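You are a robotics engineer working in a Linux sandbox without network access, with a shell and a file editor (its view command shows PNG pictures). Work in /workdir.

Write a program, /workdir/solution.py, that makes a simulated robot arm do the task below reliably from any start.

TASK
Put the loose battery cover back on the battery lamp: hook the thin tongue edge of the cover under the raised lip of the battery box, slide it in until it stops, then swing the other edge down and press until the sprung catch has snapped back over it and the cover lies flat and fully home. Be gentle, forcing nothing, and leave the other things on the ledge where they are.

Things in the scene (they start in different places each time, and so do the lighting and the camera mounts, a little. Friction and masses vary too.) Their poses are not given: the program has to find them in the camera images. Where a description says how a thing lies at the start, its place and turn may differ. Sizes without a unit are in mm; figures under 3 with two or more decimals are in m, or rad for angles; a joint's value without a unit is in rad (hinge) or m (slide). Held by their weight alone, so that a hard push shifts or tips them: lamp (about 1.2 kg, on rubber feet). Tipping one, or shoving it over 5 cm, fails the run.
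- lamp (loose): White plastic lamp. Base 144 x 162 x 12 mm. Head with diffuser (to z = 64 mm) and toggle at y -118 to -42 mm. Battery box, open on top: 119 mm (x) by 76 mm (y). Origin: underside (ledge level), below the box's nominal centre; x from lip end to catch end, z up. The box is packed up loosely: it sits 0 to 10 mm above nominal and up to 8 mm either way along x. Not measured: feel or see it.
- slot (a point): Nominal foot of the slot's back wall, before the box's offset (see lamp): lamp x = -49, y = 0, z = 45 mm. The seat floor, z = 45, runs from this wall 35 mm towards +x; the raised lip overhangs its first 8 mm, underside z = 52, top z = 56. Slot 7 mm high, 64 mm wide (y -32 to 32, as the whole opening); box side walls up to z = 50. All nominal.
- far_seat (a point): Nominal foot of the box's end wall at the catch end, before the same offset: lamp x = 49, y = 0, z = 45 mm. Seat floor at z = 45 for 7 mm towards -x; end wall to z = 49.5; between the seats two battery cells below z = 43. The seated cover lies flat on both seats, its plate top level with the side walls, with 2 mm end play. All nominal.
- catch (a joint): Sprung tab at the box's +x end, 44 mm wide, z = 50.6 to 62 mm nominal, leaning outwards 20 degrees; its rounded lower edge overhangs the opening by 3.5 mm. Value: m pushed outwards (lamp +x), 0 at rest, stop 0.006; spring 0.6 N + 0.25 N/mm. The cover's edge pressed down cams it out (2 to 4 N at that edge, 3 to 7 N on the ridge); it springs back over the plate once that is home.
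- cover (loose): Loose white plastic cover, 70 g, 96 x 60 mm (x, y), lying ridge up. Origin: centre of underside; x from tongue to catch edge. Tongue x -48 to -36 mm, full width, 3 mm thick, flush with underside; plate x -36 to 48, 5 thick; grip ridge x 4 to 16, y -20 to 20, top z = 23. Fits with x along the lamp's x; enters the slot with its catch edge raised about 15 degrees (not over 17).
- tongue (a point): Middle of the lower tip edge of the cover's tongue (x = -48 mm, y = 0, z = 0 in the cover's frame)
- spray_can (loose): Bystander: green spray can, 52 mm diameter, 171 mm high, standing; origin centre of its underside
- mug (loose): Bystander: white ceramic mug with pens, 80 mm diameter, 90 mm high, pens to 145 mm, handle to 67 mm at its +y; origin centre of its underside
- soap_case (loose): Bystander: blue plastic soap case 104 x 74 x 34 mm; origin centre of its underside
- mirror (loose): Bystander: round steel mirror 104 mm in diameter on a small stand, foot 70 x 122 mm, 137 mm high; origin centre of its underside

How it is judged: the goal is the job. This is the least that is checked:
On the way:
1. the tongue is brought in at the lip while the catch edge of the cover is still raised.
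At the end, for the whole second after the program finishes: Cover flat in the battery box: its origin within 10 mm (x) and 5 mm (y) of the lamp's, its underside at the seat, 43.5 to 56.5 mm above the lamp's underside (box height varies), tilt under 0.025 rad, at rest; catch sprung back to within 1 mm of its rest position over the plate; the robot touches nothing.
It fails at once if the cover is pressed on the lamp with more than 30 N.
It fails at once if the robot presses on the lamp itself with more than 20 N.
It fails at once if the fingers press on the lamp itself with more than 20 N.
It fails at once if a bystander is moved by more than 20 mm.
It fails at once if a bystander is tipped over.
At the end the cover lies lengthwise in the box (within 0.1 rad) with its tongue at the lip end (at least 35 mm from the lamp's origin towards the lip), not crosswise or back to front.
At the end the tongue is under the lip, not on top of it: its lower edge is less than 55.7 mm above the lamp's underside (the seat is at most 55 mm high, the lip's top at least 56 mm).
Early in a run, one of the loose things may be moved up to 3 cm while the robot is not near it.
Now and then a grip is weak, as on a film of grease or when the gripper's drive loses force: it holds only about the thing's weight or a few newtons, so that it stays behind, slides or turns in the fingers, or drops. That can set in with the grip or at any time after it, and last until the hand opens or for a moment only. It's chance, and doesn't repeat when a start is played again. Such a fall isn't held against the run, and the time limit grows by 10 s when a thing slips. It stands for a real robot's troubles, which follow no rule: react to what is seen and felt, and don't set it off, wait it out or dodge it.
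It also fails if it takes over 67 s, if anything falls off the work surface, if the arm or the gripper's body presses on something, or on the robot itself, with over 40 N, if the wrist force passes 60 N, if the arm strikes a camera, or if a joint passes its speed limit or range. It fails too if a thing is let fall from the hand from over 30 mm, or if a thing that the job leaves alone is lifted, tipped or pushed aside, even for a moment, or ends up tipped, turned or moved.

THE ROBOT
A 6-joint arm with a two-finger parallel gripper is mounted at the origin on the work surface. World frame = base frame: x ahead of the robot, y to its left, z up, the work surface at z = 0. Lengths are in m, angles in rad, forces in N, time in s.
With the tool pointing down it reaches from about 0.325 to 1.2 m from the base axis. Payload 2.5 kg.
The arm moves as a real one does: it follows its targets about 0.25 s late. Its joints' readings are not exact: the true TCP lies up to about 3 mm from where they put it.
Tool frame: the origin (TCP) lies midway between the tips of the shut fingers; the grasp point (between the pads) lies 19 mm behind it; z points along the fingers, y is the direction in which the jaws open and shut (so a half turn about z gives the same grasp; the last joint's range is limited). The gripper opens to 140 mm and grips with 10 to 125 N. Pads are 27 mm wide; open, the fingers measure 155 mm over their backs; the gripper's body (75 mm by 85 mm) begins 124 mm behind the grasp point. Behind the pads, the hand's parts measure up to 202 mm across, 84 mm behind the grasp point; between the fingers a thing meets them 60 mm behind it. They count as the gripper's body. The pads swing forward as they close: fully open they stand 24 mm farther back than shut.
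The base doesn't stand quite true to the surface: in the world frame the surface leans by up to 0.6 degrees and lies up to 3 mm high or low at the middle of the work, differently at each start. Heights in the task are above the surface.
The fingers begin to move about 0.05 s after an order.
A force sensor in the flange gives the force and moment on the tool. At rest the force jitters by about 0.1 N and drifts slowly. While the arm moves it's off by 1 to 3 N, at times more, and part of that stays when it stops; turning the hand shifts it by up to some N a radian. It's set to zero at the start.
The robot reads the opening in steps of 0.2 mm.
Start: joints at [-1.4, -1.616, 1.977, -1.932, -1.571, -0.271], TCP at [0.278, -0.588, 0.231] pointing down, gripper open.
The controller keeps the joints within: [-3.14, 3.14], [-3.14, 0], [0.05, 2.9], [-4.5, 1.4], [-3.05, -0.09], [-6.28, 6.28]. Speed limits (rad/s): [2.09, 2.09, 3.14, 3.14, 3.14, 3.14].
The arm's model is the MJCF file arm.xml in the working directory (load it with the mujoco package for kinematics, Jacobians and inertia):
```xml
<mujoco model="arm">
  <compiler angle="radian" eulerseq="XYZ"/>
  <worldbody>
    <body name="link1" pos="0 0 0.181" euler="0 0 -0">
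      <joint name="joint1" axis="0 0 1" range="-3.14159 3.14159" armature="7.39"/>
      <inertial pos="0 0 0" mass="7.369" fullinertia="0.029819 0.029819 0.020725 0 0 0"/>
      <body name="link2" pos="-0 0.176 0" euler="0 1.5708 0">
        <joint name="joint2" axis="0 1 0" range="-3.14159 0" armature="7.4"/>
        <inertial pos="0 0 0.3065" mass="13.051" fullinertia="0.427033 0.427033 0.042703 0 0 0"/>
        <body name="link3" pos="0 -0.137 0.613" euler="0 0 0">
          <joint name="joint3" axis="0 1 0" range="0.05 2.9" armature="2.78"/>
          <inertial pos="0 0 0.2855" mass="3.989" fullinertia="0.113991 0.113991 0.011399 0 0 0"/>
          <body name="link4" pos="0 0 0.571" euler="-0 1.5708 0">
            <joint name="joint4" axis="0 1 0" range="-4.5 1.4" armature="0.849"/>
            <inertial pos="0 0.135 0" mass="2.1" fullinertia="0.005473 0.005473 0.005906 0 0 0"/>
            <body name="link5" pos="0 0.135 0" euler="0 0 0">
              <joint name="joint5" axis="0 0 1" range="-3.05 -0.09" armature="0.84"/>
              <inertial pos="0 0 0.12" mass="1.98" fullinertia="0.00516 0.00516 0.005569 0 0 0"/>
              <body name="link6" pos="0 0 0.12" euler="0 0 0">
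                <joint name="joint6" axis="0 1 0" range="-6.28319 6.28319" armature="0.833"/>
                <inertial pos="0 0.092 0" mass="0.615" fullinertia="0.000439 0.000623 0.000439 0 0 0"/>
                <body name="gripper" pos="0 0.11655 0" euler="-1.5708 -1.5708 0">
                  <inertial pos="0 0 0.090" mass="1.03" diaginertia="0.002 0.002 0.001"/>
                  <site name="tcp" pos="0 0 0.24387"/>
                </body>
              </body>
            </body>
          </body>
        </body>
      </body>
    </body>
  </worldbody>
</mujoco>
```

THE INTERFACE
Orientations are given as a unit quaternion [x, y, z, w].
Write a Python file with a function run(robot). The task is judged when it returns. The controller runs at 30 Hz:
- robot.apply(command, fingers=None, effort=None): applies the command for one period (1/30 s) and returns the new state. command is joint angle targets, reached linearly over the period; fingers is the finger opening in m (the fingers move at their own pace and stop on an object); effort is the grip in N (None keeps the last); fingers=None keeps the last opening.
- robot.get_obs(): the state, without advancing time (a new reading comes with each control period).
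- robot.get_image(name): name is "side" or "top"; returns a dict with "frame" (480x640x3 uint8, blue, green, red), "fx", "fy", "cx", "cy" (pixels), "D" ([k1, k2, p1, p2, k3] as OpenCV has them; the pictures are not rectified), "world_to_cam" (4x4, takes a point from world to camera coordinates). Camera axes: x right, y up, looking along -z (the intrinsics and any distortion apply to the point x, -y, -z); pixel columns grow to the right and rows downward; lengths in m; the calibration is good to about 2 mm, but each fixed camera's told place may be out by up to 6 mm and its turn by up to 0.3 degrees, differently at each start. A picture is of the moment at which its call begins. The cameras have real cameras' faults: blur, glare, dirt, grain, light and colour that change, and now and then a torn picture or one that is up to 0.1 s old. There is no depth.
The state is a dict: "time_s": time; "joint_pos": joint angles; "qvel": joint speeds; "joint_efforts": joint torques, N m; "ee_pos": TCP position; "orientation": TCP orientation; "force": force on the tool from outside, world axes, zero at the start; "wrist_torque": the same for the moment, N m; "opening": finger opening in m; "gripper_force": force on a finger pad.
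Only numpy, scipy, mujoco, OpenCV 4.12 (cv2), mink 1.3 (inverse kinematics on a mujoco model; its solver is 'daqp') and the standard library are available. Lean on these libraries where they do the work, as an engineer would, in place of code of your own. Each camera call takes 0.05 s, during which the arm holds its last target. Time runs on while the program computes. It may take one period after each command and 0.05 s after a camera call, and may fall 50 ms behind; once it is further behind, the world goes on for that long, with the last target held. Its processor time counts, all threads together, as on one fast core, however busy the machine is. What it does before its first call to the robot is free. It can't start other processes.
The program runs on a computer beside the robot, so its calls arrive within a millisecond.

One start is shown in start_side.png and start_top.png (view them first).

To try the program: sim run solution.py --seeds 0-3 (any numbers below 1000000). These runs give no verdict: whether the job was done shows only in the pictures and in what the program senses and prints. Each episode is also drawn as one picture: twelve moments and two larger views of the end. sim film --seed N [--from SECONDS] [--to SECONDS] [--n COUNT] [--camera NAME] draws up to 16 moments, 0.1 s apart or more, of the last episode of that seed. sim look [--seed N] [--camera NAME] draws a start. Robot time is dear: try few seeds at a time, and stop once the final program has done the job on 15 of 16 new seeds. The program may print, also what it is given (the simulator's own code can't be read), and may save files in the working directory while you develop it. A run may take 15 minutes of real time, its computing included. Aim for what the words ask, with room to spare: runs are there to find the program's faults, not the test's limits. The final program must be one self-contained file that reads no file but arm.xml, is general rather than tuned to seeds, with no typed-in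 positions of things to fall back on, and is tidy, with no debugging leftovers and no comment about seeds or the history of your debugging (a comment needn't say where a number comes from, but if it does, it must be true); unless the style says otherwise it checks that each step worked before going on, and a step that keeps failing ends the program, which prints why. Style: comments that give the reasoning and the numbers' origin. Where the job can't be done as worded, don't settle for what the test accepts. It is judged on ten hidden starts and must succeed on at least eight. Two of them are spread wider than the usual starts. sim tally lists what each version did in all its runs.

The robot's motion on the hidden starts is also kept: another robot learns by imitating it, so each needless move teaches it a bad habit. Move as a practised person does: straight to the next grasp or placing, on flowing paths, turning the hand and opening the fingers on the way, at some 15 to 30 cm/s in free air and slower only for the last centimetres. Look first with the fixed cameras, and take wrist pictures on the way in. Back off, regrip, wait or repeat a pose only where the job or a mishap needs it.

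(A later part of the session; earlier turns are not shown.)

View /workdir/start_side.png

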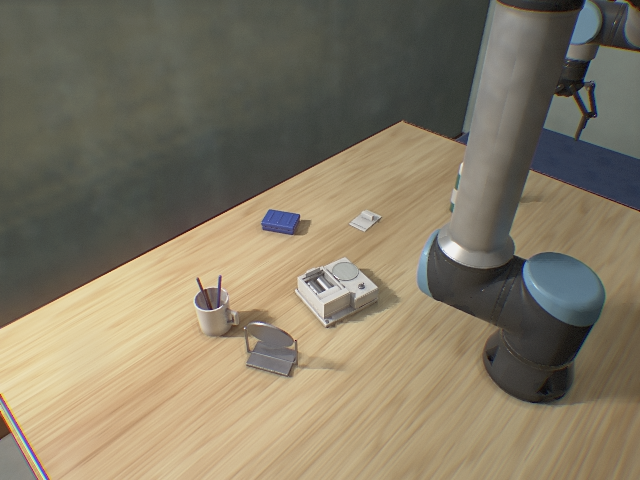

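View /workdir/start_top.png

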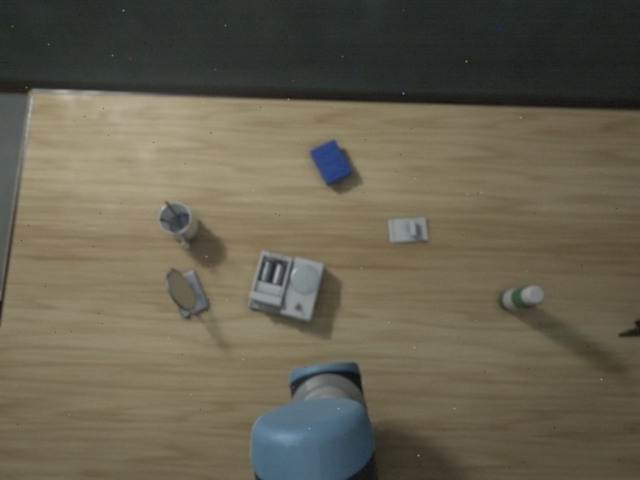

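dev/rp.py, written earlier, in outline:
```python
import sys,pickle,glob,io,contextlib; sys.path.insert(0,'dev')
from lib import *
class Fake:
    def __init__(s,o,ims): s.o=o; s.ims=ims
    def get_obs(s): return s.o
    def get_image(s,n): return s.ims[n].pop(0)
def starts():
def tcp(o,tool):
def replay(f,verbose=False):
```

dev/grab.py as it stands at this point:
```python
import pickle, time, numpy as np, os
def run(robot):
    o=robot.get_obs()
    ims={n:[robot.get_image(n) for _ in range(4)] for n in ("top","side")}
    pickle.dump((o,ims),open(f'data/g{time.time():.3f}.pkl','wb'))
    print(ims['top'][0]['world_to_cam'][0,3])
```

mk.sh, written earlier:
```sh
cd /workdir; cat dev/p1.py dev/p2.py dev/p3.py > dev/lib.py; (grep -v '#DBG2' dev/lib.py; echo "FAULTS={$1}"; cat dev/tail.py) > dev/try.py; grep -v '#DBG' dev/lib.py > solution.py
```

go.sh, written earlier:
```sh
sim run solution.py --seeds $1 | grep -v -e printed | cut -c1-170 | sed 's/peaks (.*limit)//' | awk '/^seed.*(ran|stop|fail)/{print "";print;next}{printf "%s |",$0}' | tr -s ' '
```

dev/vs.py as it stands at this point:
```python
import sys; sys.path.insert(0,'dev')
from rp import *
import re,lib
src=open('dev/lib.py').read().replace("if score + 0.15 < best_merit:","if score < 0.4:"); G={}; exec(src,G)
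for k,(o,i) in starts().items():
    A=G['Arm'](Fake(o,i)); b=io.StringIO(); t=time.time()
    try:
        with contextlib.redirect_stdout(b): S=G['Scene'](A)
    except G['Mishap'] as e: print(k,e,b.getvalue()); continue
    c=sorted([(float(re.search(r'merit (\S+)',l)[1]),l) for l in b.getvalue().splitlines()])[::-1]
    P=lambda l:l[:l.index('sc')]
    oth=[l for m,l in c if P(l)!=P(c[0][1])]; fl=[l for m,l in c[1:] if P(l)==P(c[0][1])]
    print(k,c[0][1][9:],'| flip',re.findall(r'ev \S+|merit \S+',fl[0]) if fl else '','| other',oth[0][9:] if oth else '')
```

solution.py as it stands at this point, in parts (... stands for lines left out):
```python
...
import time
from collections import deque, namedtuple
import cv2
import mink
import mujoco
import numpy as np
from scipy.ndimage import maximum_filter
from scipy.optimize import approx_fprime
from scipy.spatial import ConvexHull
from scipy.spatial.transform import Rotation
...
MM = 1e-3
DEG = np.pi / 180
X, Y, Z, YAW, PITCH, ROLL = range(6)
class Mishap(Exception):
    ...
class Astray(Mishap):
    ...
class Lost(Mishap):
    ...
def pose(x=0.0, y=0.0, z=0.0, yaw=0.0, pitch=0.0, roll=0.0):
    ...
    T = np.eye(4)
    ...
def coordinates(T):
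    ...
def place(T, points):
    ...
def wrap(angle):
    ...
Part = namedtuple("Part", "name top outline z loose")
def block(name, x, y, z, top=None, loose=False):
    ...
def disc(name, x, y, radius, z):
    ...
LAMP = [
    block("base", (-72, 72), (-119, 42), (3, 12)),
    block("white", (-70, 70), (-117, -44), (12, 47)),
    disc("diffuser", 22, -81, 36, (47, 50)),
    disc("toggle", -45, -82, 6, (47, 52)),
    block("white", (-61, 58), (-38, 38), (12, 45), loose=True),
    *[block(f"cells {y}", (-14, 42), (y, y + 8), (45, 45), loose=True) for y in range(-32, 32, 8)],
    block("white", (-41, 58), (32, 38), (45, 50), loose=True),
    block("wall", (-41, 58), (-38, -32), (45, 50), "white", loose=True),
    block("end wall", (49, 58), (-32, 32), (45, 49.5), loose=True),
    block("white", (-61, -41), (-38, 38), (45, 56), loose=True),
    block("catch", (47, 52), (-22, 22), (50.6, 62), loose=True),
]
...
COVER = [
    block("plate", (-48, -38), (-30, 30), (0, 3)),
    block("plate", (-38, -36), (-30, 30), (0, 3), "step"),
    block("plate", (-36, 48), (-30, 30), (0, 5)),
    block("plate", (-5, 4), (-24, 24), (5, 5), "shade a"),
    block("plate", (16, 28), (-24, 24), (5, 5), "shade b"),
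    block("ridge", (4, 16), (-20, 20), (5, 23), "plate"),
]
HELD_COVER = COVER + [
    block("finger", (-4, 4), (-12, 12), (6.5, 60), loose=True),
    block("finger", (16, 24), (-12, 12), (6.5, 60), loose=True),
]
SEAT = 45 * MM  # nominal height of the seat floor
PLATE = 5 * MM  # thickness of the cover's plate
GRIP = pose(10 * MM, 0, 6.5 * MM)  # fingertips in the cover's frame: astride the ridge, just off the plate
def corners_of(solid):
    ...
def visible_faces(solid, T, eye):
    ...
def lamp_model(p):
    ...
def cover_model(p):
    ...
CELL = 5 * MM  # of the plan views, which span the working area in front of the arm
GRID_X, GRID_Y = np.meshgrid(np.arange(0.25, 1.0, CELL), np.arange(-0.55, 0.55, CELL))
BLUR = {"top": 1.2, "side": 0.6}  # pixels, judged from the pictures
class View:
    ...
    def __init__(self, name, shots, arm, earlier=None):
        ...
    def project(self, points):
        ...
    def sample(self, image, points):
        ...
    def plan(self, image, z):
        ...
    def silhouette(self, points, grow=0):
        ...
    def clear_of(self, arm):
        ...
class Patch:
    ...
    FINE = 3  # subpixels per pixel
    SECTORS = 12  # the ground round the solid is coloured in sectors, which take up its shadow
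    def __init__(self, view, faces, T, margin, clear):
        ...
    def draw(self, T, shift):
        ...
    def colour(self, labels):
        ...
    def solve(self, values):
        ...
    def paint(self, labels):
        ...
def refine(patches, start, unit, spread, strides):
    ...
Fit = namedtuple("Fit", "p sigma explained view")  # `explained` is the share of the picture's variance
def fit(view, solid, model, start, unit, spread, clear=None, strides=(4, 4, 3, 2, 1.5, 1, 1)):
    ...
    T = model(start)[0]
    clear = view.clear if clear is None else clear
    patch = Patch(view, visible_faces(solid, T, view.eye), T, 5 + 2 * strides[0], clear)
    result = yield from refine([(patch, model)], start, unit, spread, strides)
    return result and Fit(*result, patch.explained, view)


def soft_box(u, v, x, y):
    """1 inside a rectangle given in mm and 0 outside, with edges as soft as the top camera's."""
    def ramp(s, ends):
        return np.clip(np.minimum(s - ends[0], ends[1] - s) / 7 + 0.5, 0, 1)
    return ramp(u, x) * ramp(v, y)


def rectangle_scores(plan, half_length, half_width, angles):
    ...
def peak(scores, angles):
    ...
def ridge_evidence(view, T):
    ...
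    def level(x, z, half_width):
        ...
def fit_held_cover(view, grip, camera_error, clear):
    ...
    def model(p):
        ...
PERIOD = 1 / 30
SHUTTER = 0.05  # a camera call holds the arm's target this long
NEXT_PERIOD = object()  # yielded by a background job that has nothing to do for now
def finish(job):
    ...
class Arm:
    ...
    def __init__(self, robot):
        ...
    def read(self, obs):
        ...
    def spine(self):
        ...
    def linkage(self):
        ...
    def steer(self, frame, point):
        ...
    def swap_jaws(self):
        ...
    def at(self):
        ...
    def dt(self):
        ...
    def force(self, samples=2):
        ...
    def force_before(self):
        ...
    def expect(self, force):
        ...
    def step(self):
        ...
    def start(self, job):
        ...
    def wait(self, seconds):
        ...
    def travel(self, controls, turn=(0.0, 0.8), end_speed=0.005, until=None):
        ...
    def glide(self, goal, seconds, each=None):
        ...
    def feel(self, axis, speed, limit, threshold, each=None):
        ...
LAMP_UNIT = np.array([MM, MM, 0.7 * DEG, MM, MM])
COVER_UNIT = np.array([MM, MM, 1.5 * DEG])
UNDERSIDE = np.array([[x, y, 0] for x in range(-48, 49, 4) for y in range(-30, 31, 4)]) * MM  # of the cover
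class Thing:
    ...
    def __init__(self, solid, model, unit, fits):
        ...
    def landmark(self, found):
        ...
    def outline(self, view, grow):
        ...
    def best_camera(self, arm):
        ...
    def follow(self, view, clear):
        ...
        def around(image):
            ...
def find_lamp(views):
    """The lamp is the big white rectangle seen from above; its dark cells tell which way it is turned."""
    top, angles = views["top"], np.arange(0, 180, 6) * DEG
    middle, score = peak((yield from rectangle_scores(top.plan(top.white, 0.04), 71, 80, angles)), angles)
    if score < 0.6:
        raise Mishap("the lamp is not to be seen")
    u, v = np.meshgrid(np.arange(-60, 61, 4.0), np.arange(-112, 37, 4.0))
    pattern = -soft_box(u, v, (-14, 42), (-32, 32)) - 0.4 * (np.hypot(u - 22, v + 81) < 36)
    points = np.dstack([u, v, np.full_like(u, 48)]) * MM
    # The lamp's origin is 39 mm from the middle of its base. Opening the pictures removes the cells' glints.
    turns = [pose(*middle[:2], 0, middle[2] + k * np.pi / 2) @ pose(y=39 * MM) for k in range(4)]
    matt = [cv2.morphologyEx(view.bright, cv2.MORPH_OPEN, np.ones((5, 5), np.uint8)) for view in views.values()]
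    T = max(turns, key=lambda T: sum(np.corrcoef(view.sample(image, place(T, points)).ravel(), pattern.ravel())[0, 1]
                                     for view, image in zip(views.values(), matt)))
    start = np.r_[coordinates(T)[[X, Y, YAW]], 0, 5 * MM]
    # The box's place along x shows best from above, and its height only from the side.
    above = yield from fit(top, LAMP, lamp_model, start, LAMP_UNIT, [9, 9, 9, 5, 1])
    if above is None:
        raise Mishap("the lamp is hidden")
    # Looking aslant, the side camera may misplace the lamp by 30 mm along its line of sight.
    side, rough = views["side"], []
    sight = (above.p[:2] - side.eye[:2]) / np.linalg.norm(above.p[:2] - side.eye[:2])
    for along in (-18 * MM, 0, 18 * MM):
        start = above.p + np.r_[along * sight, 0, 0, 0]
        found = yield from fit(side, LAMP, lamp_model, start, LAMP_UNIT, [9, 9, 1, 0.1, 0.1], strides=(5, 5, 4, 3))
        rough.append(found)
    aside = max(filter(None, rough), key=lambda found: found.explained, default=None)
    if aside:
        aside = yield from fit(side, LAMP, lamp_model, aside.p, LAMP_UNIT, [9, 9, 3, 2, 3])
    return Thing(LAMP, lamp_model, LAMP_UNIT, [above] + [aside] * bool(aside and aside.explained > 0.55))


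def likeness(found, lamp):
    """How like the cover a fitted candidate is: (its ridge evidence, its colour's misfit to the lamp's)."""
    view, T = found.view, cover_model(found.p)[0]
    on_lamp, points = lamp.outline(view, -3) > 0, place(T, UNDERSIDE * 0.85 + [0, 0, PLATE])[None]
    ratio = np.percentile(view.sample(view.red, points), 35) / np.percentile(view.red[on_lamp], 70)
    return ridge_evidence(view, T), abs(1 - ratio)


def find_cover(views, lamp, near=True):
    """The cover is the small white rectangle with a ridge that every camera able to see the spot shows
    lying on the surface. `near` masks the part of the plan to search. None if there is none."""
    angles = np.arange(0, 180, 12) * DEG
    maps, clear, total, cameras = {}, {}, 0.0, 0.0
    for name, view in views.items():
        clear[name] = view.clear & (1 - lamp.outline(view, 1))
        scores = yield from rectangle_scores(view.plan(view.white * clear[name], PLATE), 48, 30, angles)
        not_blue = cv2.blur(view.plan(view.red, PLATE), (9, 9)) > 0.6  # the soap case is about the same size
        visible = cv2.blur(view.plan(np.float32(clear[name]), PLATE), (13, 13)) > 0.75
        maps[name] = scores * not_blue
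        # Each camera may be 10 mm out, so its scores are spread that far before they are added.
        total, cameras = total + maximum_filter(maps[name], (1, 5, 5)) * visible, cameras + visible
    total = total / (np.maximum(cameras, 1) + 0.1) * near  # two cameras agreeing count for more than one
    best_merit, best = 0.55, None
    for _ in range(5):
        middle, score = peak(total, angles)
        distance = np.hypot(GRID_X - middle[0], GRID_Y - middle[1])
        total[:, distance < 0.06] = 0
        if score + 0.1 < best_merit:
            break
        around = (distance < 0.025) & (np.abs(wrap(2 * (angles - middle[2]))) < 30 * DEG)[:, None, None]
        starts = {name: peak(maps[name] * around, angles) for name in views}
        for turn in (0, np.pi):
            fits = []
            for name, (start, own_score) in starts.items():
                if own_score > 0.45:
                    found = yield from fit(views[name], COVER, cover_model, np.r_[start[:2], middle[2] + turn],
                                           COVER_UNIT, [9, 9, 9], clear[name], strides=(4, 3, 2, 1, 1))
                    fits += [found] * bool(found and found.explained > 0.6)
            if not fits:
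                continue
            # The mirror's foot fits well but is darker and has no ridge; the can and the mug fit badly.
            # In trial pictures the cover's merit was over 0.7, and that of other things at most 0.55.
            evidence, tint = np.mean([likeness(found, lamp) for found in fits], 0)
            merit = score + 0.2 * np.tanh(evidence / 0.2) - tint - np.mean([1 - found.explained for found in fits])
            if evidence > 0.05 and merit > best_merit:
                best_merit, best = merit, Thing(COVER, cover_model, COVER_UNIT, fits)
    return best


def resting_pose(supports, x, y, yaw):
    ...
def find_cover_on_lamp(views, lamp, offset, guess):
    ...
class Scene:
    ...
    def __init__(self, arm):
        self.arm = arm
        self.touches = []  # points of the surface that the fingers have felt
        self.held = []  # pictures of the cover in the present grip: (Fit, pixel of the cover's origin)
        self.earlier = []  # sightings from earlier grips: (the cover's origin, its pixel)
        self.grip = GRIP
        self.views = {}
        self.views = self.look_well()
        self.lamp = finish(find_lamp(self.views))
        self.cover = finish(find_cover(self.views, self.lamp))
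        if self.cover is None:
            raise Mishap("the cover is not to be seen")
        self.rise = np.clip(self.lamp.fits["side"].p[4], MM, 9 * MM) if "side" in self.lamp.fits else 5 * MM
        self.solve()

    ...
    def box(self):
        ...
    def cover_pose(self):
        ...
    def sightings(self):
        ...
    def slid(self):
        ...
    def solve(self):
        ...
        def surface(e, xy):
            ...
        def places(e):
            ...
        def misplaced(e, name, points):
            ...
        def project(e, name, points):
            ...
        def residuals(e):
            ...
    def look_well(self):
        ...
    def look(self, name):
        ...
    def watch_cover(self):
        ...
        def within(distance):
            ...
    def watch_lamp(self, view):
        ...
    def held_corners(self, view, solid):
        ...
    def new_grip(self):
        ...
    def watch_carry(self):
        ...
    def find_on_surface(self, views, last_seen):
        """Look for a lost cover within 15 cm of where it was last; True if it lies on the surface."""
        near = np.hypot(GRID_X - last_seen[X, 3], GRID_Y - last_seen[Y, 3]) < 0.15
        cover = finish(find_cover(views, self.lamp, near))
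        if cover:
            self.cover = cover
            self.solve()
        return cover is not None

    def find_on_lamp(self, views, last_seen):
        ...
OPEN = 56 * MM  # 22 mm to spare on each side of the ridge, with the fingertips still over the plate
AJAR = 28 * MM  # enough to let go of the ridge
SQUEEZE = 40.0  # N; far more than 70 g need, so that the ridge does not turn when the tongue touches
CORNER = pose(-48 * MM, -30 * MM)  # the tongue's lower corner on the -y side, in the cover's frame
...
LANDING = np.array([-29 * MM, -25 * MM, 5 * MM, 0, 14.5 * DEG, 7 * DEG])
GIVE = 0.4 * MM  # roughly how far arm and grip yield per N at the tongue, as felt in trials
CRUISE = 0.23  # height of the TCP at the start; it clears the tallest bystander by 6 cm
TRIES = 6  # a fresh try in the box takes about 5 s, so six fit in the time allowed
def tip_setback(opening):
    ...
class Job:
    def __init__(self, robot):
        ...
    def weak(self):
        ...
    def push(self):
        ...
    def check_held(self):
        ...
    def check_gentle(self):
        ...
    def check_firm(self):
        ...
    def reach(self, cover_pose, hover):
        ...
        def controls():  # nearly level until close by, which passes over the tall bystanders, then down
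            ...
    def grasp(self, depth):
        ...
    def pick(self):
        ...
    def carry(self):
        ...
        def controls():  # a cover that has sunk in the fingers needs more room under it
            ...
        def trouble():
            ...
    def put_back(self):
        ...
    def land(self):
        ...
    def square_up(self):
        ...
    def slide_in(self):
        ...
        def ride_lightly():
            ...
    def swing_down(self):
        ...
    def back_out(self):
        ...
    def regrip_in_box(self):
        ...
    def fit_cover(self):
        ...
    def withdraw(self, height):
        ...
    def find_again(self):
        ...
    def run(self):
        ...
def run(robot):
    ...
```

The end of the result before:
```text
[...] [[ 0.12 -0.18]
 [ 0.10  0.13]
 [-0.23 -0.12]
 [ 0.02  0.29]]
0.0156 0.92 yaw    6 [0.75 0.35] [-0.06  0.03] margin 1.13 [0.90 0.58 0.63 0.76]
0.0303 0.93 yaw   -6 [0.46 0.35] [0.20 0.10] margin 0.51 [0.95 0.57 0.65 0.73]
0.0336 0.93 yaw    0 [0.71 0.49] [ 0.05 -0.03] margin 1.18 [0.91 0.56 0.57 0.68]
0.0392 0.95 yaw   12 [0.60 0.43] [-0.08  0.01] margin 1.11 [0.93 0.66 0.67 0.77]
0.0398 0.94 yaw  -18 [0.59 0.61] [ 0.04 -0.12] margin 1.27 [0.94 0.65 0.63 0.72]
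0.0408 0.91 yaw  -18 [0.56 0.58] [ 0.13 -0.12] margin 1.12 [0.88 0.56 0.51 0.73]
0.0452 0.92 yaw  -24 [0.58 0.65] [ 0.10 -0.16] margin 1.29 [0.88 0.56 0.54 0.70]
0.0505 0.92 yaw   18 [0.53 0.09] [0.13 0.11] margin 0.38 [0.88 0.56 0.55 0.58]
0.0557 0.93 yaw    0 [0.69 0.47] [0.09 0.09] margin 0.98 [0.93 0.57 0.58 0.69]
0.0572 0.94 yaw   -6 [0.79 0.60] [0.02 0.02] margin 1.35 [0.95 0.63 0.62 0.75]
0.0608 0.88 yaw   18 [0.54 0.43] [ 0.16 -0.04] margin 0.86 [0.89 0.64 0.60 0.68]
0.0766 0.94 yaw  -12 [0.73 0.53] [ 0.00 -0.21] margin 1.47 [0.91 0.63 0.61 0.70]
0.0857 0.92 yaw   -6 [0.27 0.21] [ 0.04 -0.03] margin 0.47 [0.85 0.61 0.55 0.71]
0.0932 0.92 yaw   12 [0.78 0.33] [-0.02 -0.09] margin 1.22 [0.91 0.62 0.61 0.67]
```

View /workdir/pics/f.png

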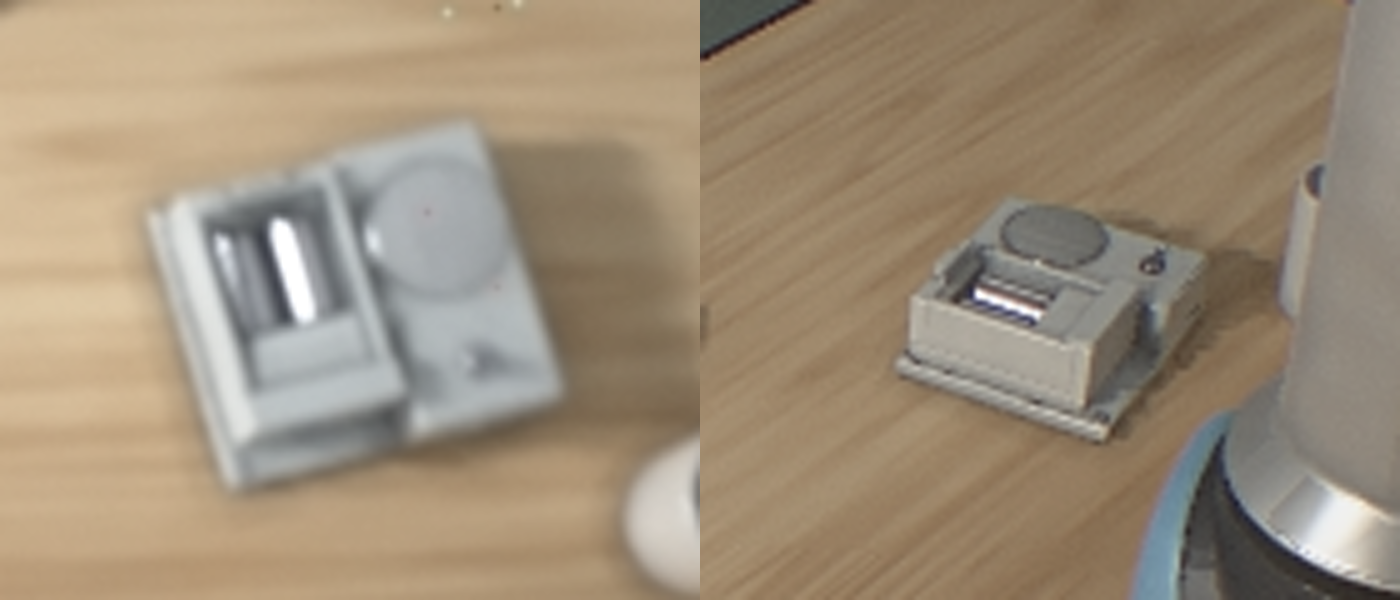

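```bash
cd /workdir && python - <<'E'
s=open('dev/p3.py').read()
a=s.index("    u, v = np.meshgrid(np.arange(-60, 61, 4.0)"); b=s.index("    # Looking aslant, the side camera")
s=s[:a]+'''    # The box's place along x shows best from above, and its height only from the side.
    turns = []
    for yaw in middle[2] + np.arange(4) * np.pi / 2:
        origin = place(pose(*middle[:2], 0, yaw), [0, 39 * MM, 0])  # it lies that far from the base's middle
        start = np.r_[origin[:2], wrap(yaw), 0, 5 * MM]
        turns.append((yield from fit(top, LAMP, lamp_model, start, LAMP_UNIT, [9, 9, 9, 5, 1])))
    above = best_fit(turns)
    if above is None:
        raise Mishap("the lamp is hidden")
'''+s[b:]
def sub(a,b):
    global s
    assert s.count(a)==1,a; s=s.replace(a,b)
sub('''    """The lamp is the big white rectangle seen from above; its dark cells tell which way it is turned."""''',
'''    """The lamp is the big white rectangle seen from above. That is nearly square, and the cells may look
    dark or glaring, so the whole lamp is fitted at each of the four turns and the best fit is taken."""''')
sub("max(filter(None, rough), key=lambda found: found.explained, default=None)","best_fit(rough)")
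open('dev/p3.py','w').write(s)
s=open('dev/p1.py').read()
sub('''def soft_box(''','''def best_fit(fits):
    return max(filter(None, fits), key=lambda found: found.explained, default=None)


def soft_box(''')
open('dev/p1.py','w').write(s)
E
sh dev/mk.sh; python - <<'E'
import sys; sys.path.insert(0,'dev')
from rp import *
import re
rows=[]
for k,(o,i) in starts().items():
    A=Arm(Fake(o,i)); b=io.StringIO(); t=time.process_time()
    with contextlib.redirect_stdout(b): S=Scene(A)
    t=time.process_time()-t
    c=sorted([(float(re.search(r'merit (\S+)',l)[1]),float(re.search(r'ev (\S+)',l)[1]),l[:l.index('sc')]) for l in b.getvalue().splitlines()])[::-1]
    fl=[x for x in c[1:] if x[2]==c[0][2]]
    L=S.lamp.fits
    rows.append((S.lamp.yaw/DEG,L['top'].explained,L['side'].explained if 'side' in L else np.nan,t,c[0][0],c[0][1],c[0][0]-fl[0][0] if fl else np.nan))
    if k.startswith('0.0684'): print(k,rows[-1])
R=np.array(rows); np.set_printoptions(precision=2); print(len(R),'yaw ex_top ex_side t merit ev flipmargin'); print(np.nanmin(R,0),np.nanmedian(R,0),np.nanmax(R,0),np.isnan(R).sum(0),sep='\n'); print(np.sort(R[:,6])[:8],np.sort(R[:,5])[:8])
E
grep -n -A28 "^def find_lamp" solution.py
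```

```text
0.0684716 (np.float64(11.093580865271582), np.float64(0.8486322956693331), np.float64(0.7983665640934832), 4.891231822999998, 0.96, 0.29, 0.26)
58 yaw ex_top ex_side t merit ev flipmargin
[-25.07   0.82   0.67   3.69   0.74   0.16   0.10]
[-0.83  0.91  0.85  4.82  0.98  0.29  0.23]
[25.43  0.96  0.91  6.07  1.04  0.50  0.41]
[0 0 1 0 0 0 0]
[0.10 0.12 0.13 0.14 0.15 0.15 0.16 0.16] [0.16 0.17 0.18 0.18 0.18 0.19 0.20 0.21]
652:def find_lamp(views):
653-    """The lamp is the big white rectangle seen from above. That is nearly square, and the cells may look
654-    dark or glaring, so the whole lamp is fitted at each of the four turns and the best fit is taken."""
655-    top, angles = views["top"], np.arange(0, 180, 6) * DEG
656-    middle, score = peak((yield from rectangle_scores(top.plan(top.white, 0.04), 71, 80, angles)), angles)
657-    if score < 0.6:
658-        raise Mishap("the lamp is not to be seen")
659-    # The box's place along x shows best from above, and its height only from the side.
660-    turns = []
661-    for yaw in middle[2] + np.arange(4) * np.pi / 2:
662-        origin = place(pose(*middle[:2], 0, yaw), [0, 39 * MM, 0])  # it lies that far from the base's middle
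663-        start = np.r_[origin[:2], wrap(yaw), 0, 5 * MM]
664-        turns.append((yield from fit(top, LAMP, lamp_model, start, LAMP_UNIT, [9, 9, 9, 5, 1])))
665-    above = best_fit(turns)
666-    if above is None:
667-        raise Mishap("the lamp is hidden")
668-    # Looking aslant, the side camera may misplace the lamp by 30 mm along its line of sight.
669-    side, rough = views["side"], []
670-    sight = (above.p[:2] - side.eye[:2]) / np.linalg.norm(above.p[:2] - side.eye[:2])
671-    for along in (-18 * MM, 0, 18 * MM):
672-        start = above.p + np.r_[along * sight, 0, 0, 0]
673-        found = yield from fit(side, LAMP, lamp_model, start, LAMP_UNIT, [9, 9, 1, 0.1, 0.1], strides=(5, 5, 4, 3))
674-        rough.append(found)
675-    aside = best_fit(rough)
676-    if aside:
677-        aside = yield from fit(side, LAMP, lamp_model, aside.p, LAMP_UNIT, [9, 9, 3, 2, 3])
678-    return Thing(LAMP, lamp_model, LAMP_UNIT, [above] + [aside] * bool(aside and aside.explained > 0.55))
679-
680-
```

```bash
cd /workdir && mkdir -p old && mv data/g*.pkl old/ && sim run dev/grab.py --seeds 600-639 | tail -1; cat > dev/pv.py <<'E'
import sys; sys.path.insert(0,'dev')
from rp import *
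import re
rows=[]; tiles=[]
for f in sorted(glob.glob('data/g*.pkl')):
    o,i=pickle.load(open(f,'rb')); fr=i['top'][0]['frame'].copy()
    A=Arm(Fake(o,i)); b=io.StringIO(); t=time.process_time()
    try:
        with contextlib.redirect_stdout(b): S=Scene(A)
    except Mishap as e: print(f,e,b.getvalue()); continue
    t=time.process_time()-t
    c=sorted([(float(re.search(r'merit (\S+)',l)[1]),float(re.search(r'ev (\S+)',l)[1]),l[:l.index('sc')]) for l in b.getvalue().splitlines()])[::-1]
    fl=[x for x in c[1:] if x[2]==c[0][2]]
    L=S.lamp.fits
    rows.append((S.lamp.yaw/DEG,L['top'].explained,L['side'].explained if 'side' in L else np.nan,t,c[0][0],c[0][1],c[0][0]-fl[0][0] if fl else np.nan,len(S.cover.fits)))
    v=S.views['top']; fr=np.clip(fr*(220/np.percentile(fr,99)),0,255).astype(np.uint8); pair=[]
    for th,pts in ((S.lamp,[[-49,-32,50],[49,-32,50],[49,32,50],[-49,32,50]]),(S.cover,[[-48,-30,3],[48,-30,5],[48,30,5],[-48,30,3]])):
        F=th.fits.get('top') or th.fits['side']; T,sh=th.model(F.p); uv=v.project(place(T,sh(np.array(pts)*MM))); c0=uv.mean(0).astype(int)-32
        im=cv2.resize(fr[c0[1]:c0[1]+64,c0[0]:c0[0]+64],None,fx=3,fy=3,interpolation=cv2.INTER_CUBIC)
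        for j,p in enumerate((uv-c0+.5)*3): cv2.circle(im,tuple(p.astype(int)),3,(0,0,255) if j in(0,3) else (0,200,0),-1)
        pair.append(im)
    tiles.append(np.hstack(pair))
R=np.array(rows); np.set_printoptions(precision=2); print(len(R),'yaw ex_top ex_side t merit ev flipmargin ncam'); print(np.nanmin(R,0),np.nanmedian(R,0),np.nanmax(R,0),np.isnan(R).sum(0),sep='\n')
tiles+= [tiles[0]*0]*(-len(tiles)%5); cv2.imwrite('pics/f.png',np.vstack([np.hstack(tiles[k:k+5]) for k in range(0,len(tiles),5)]))
E
OPENBLAS_NUM_THREADS=1 OMP_NUM_THREADS=1 python dev/pv.py
```

View /workdir/pics/f.png

```text
40 run
data/g1799218498.316.pkl the cover is not to be seen    cover [605.0 290.0 108.0] sc 0.87 ev 0.16 tint 0.37 ex 0.83 merit 0.46 2
   cover [605.0 290.0 108.0] sc 0.87 ev 0.05 tint 0.35 ex 0.79 merit 0.36 2
   cover [985.0  20.0  84.0] sc 0.53 ev 0.02 tint 0.40 ex 0.80 merit -0.04 2
   cover [985.0  20.0  84.0] sc 0.53 ev -0.02 tint 0.40 ex 0.82 merit -0.08 2
   cover [985.0 -85.0  84.0] sc 0.53 ev -0.01 tint 0.36 ex 0.81 merit -0.03 1
   cover [985.0 -85.0  84.0] sc 0.53 ev -0.03 tint 0.36 ex 0.80 merit -0.06 1
   cover [985.0  80.0  84.0] sc 0.53 ev -0.00 tint 0.39 ex 0.82 merit -0.04 2
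   cover [985.0  80.0  84.0] sc 0.53 ev 0.05 tint 0.39 ex 0.83 merit 0.02 2
   cover [330.0 125.0  96.0] sc 0.52 ev -0.00 tint 0.12 ex 0.66 merit 0.05 2
   cover [330.0 125.0  96.0] sc 0.52 ev -0.00 tint 0.12 ex 0.66 merit 0.06 2

39 yaw ex_top ex_side t merit ev flipmargin ncam
[-25.12   0.85   0.72   1.31   0.67   0.13   0.08   1.00]
[2.58 0.91 0.86 1.50 0.97 0.30 0.24 2.00]
[24.50  0.96  0.91  2.01  1.06  0.47  0.37  2.00]
[0 0 0 0 0 0 0 0]
```

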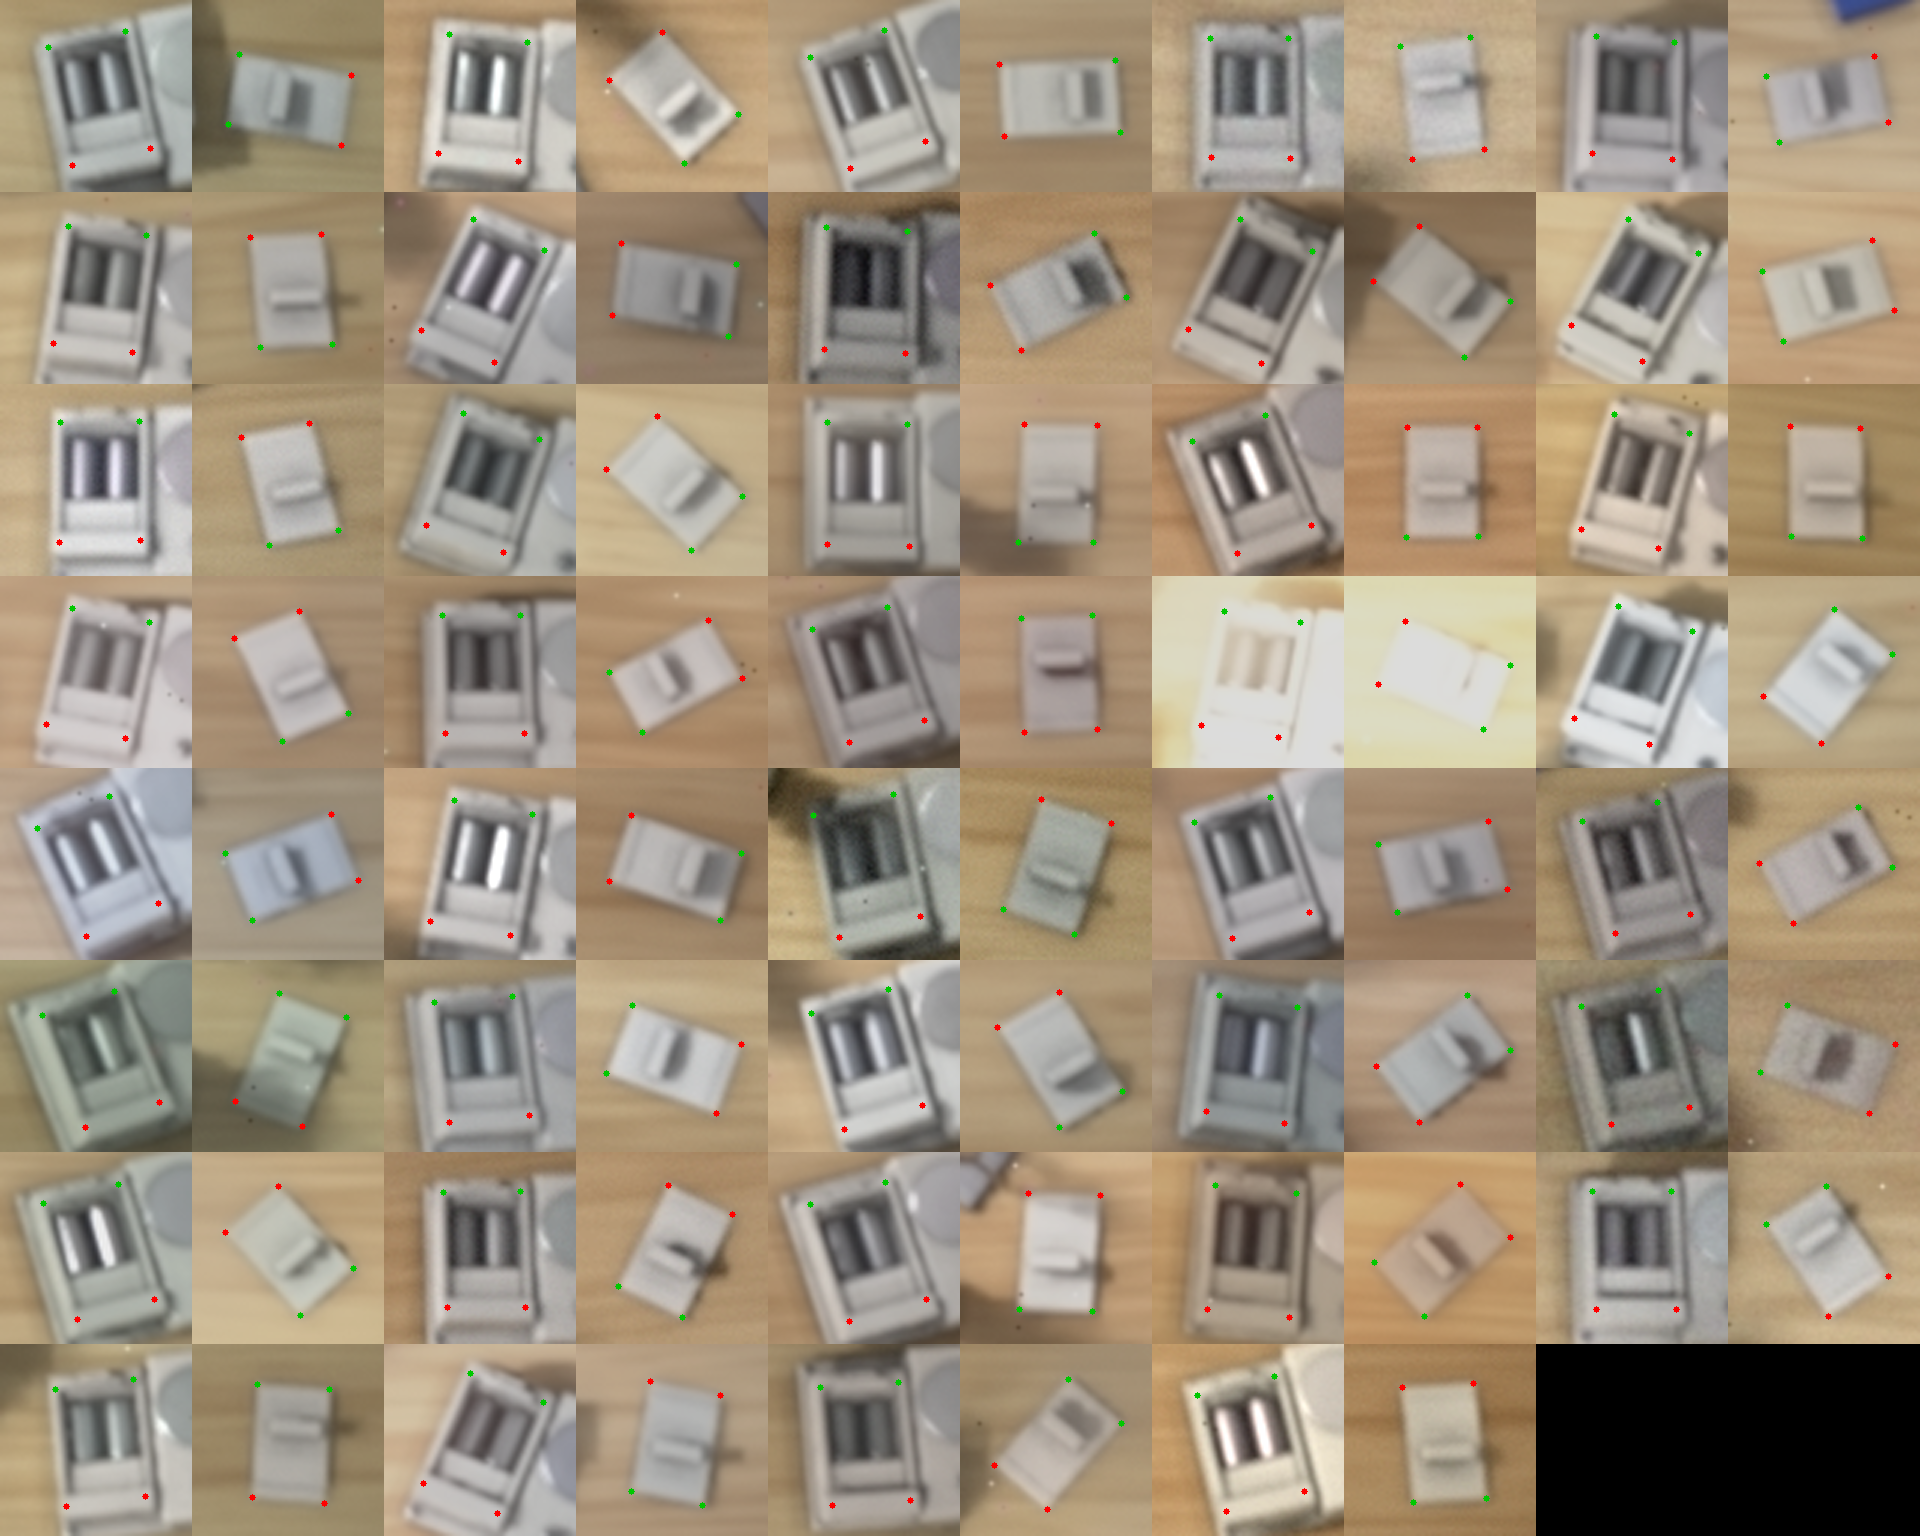

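```bash
cd /workdir && OPENBLAS_NUM_THREADS=1 python - <<'E'
import sys; sys.path.insert(0,'dev')
from rp import *
o,i=pickle.load(open('data/g1799218498.316.pkl','rb'))
A=Arm(Fake(o,i)); out=[];low=[]
for n in BLUR:
    v=View(n,i[n][:3],A); uv=v.project(np.array([.605,.29,.005])).astype(int); fr=i[n][0]['frame']
    out.append(fr); low.append(cv2.resize(fr[uv[1]-45:uv[1]+45,uv[0]-60:uv[0]+60],(640,480),interpolation=cv2.INTER_CUBIC))
cv2.imwrite('pics/f.png',np.vstack([np.hstack(out),np.hstack(low)]))
E
```

View /workdir/pics/f.png

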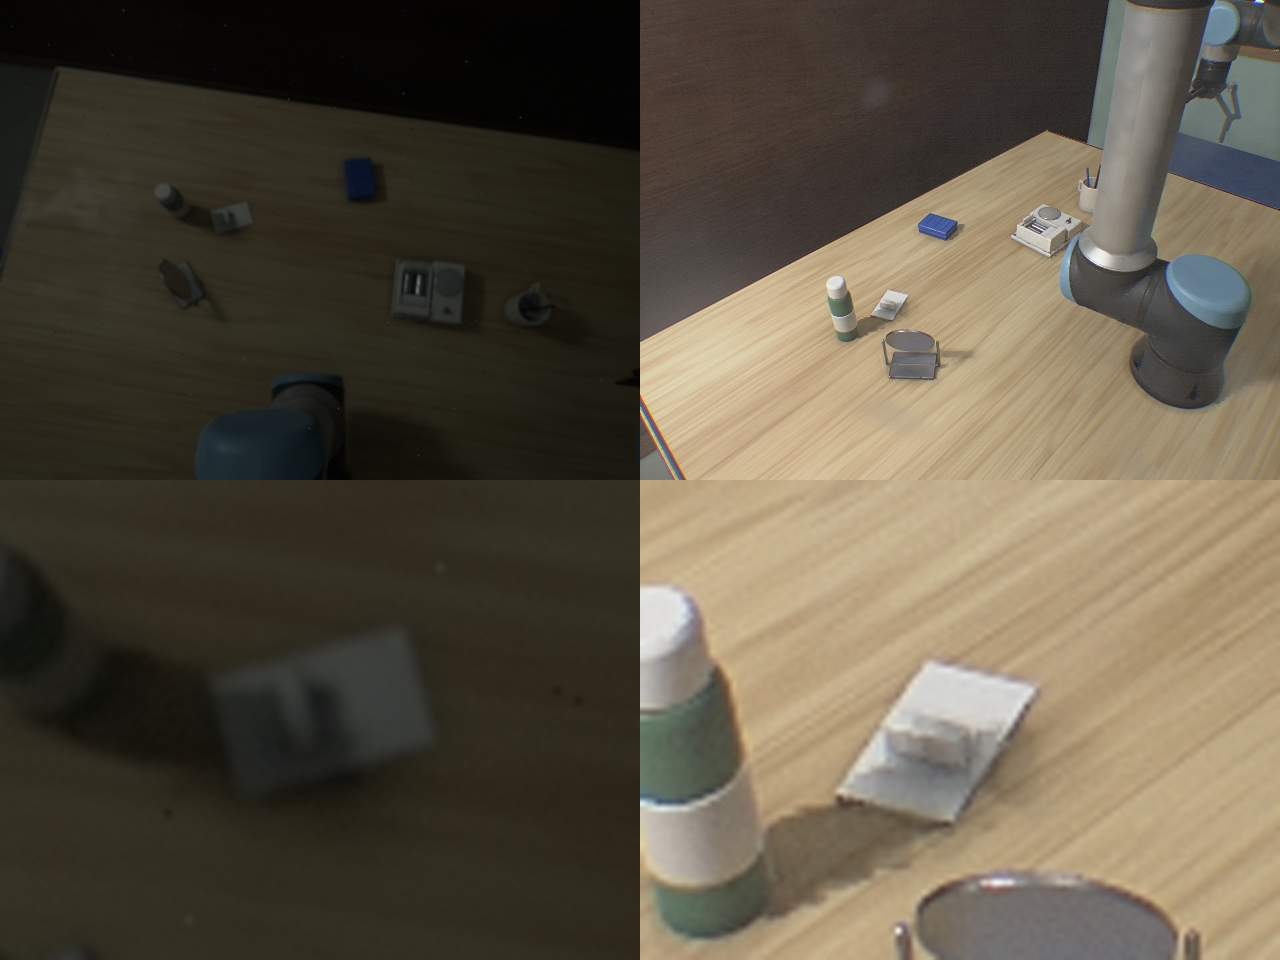

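```bash
cd /workdir && mv old/*.pkl data/ && cat > dev/cv.py <<'E'
import sys; sys.path.insert(0,'dev')
from rp import *
src=open('dev/lib.py').read().replace("if score + 0.1 < best_merit:","if score < 0.45:").replace("best_merit, best = 0.55, None","best_merit, best = -1, None")
src=src.replace("            if evidence > 0.05 and merit > best_merit:","""            REC.append((middle,turn,score,evidence,np.mean([f.explained for f in fits]),[[np.percentile(f.view.sample(f.view.red,place(cover_model(f.p)[0], UNDERSIDE * 0.85 + [0, 0, PLATE])[None]),q)/np.percentile(f.view.red[lamp.outline(f.view,-3)>0],70) for q in (35,50,65,80)] for f in fits],merit))
            if evidence > 0.05 and merit > best_merit:""")
G={'REC':[]}; exec(src,G); out={}
for k,(o,i) in starts().items():
    G['REC']=[]
    with contextlib.redirect_stdout(io.StringIO()): G['Scene'](G['Arm'](Fake(o,i)))
    out[k]=G['REC']
pickle.dump(out,open('dev/cv.pkl','wb'))
E
OPENBLAS_NUM_THREADS=1 python dev/cv.py; python - <<'E'
import pickle,numpy as np
np.set_printoptions(precision=2,suppress=True,linewidth=200)
D=pickle.load(open('dev/cv.pkl','rb')); print(len(D))
for j,q in enumerate((35,50,65,80)):
    T,O,Fm=[],[],[]
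    for k,R in D.items():
        t=max(R,key=lambda r:r[6]); M=lambda r:r[2]+.2*np.tanh(r[3]/.2)-np.mean([abs(1-x[j]) for x in r[5]])-(1-r[4])
        T.append(M(t)); O.append(max([M(r) for r in R if not np.allclose(r[0],t[0]) and r[3]>.05],default=-1))
        Fm.append(M(t)-max([M(r) for r in R if np.allclose(r[0],t[0]) and r[1]!=t[1]],default=-1))
    T,O=np.array(T),np.array(O); print(q,'true',np.sort(T)[:5],'other',np.sort(O)[-5:],'gap',np.sort(T-O)[:4],'flip',np.sort(Fm)[:4])
E
```

```text
98
35 true [0.46 0.67 0.74 0.83 0.84] other [0.41 0.44 0.49 0.51 0.62] gap [0.24 0.44 0.47 0.5 ] flip [0.07 0.1  0.1  0.11]
50 true [0.65 0.72 0.82 0.85 0.86] other [0.45 0.47 0.5  0.52 0.57] gap [0.31 0.49 0.49 0.49] flip [0.07 0.1  0.11 0.11]
65 true [0.77 0.78 0.86 0.86 0.87] other [0.44 0.44 0.49 0.52 0.55] gap [0.35 0.46 0.48 0.51] flip [0.07 0.11 0.11 0.11]
80 true [0.79 0.79 0.84 0.86 0.87] other [0.4  0.41 0.44 0.53 0.53] gap [0.38 0.44 0.53 0.54] flip [0.07 0.11 0.11 0.11]
```

```bash
cd /workdir && python - <<'E'
s=open('dev/p3.py').read()
def sub(a,b):
    global s
    assert s.count(a)==1,a; s=s.replace(a,b)
sub('''    ratio = np.percentile(view.sample(view.red, points), 35) / np.percentile(view.red[on_lamp], 70)
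''','''    # The lighter parts are compared, as a bystander's shadow may lie across the rest.
    ratio = np.percentile(view.sample(view.red, points), 80) / np.percentile(view.red[on_lamp], 70)
''')
sub('''def find_cover(views, lamp, near=True):''','''def find_cover(views, lamp, least_merit, near=True):''')
sub("best_merit, best = 0.55, None","best_merit, best = least_merit, None")
sub("the cover's merit was over 0.7, and that of other things at most 0.55.","the cover's merit was over 0.75, and that of other things under 0.55.")
sub("        self.cover = finish(find_cover(self.views, self.lamp))\n","        self.cover = finish(find_cover(self.views, self.lamp, 0.3))  # it must be there, if in deep shade\n")
sub("find_cover(views, self.lamp, near))","find_cover(views, self.lamp, 0.55, near))")
open('dev/p3.py','w').write(s)
E
sed -i 's/# it must be there, if in deep shade/# low: it is there, though it may be in shade/' dev/p3.py
sh dev/mk.sh; awk 'length>120' solution.py; OPENBLAS_NUM_THREADS=1 python dev/pv.py; md5sum solution.py; sh dev/go.sh 504 | sed 's/|seed [0-9]* drawn.*//';  sh dev/go.sh 700-707 | sed 's/|seed [0-9]* drawn.*//'
```

```text
84 yaw ex_top ex_side t merit ev flipmargin ncam
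[-25.12   0.82   0.67   1.21   0.79   0.13   0.08   1.00]
[1.65 0.91 0.85 1.48 0.97 0.30 0.24 2.00]
[25.43  0.96  0.91  1.75  1.05  0.50  0.42  2.00]
[0 0 1 0 0 0 0 0]
b2118209f73e7d7f5f163b3a8d7a19bd  solution.py

seed 504: ran (18.83 s, 0.62 s of it while the program computed)
 : {'wrist_N': 10.18, 'joint_speed': 0.42} | The cover is home. 
seed 700: ran (28.87 s, 0.71 s of it while the program computed)
 : {'wrist_N': 10.37, 'joint_speed': 0.47} | The grip is failing: setting the cover down to take it afresh. | Taking the cover afresh in the box: the tongue does not lie level between the walls. | The cover is home. |
seed 701: ran (19.66 s, 0.59 s of it while the program computed)
 : {'wrist_N': 10.1, 'joint_speed': 0.37} | The cover is home. |
seed 702: ran (18.55 s, 0.73 s of it while the program computed)
 : {'wrist_N': 11.91, 'joint_speed': 0.58} | The cover is home. |
seed 703: ran (25.27 s, 0.7 s of it while the program computed)
 : {'wrist_N': 9.21, 'joint_speed': 0.69} | The grip is failing: setting the cover down to take it afresh. | The cover is home. |
seed 704: ran (19.3 s, 0.67 s of it while the program computed)
 : {'wrist_N': 10.92, 'joint_speed': 0.36} | The cover is home. |
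seed 705: ran (18.37 s, 0.81 s of it while the program computed)
 : {'wrist_N': 9.89, 'joint_speed': 0.46} | The cover is home. |
seed 706: ran (18.5 s, 0.85 s of it while the program computed)
 : {'wrist_N': 13.77, 'joint_speed': 0.51} | The cover is home. |
seed 707: ran (20.52 s, 0.73 s of it while the program computed)
 : {'wrist_N': 16.12, 'joint_speed': 0.37} | The cover is home.
```

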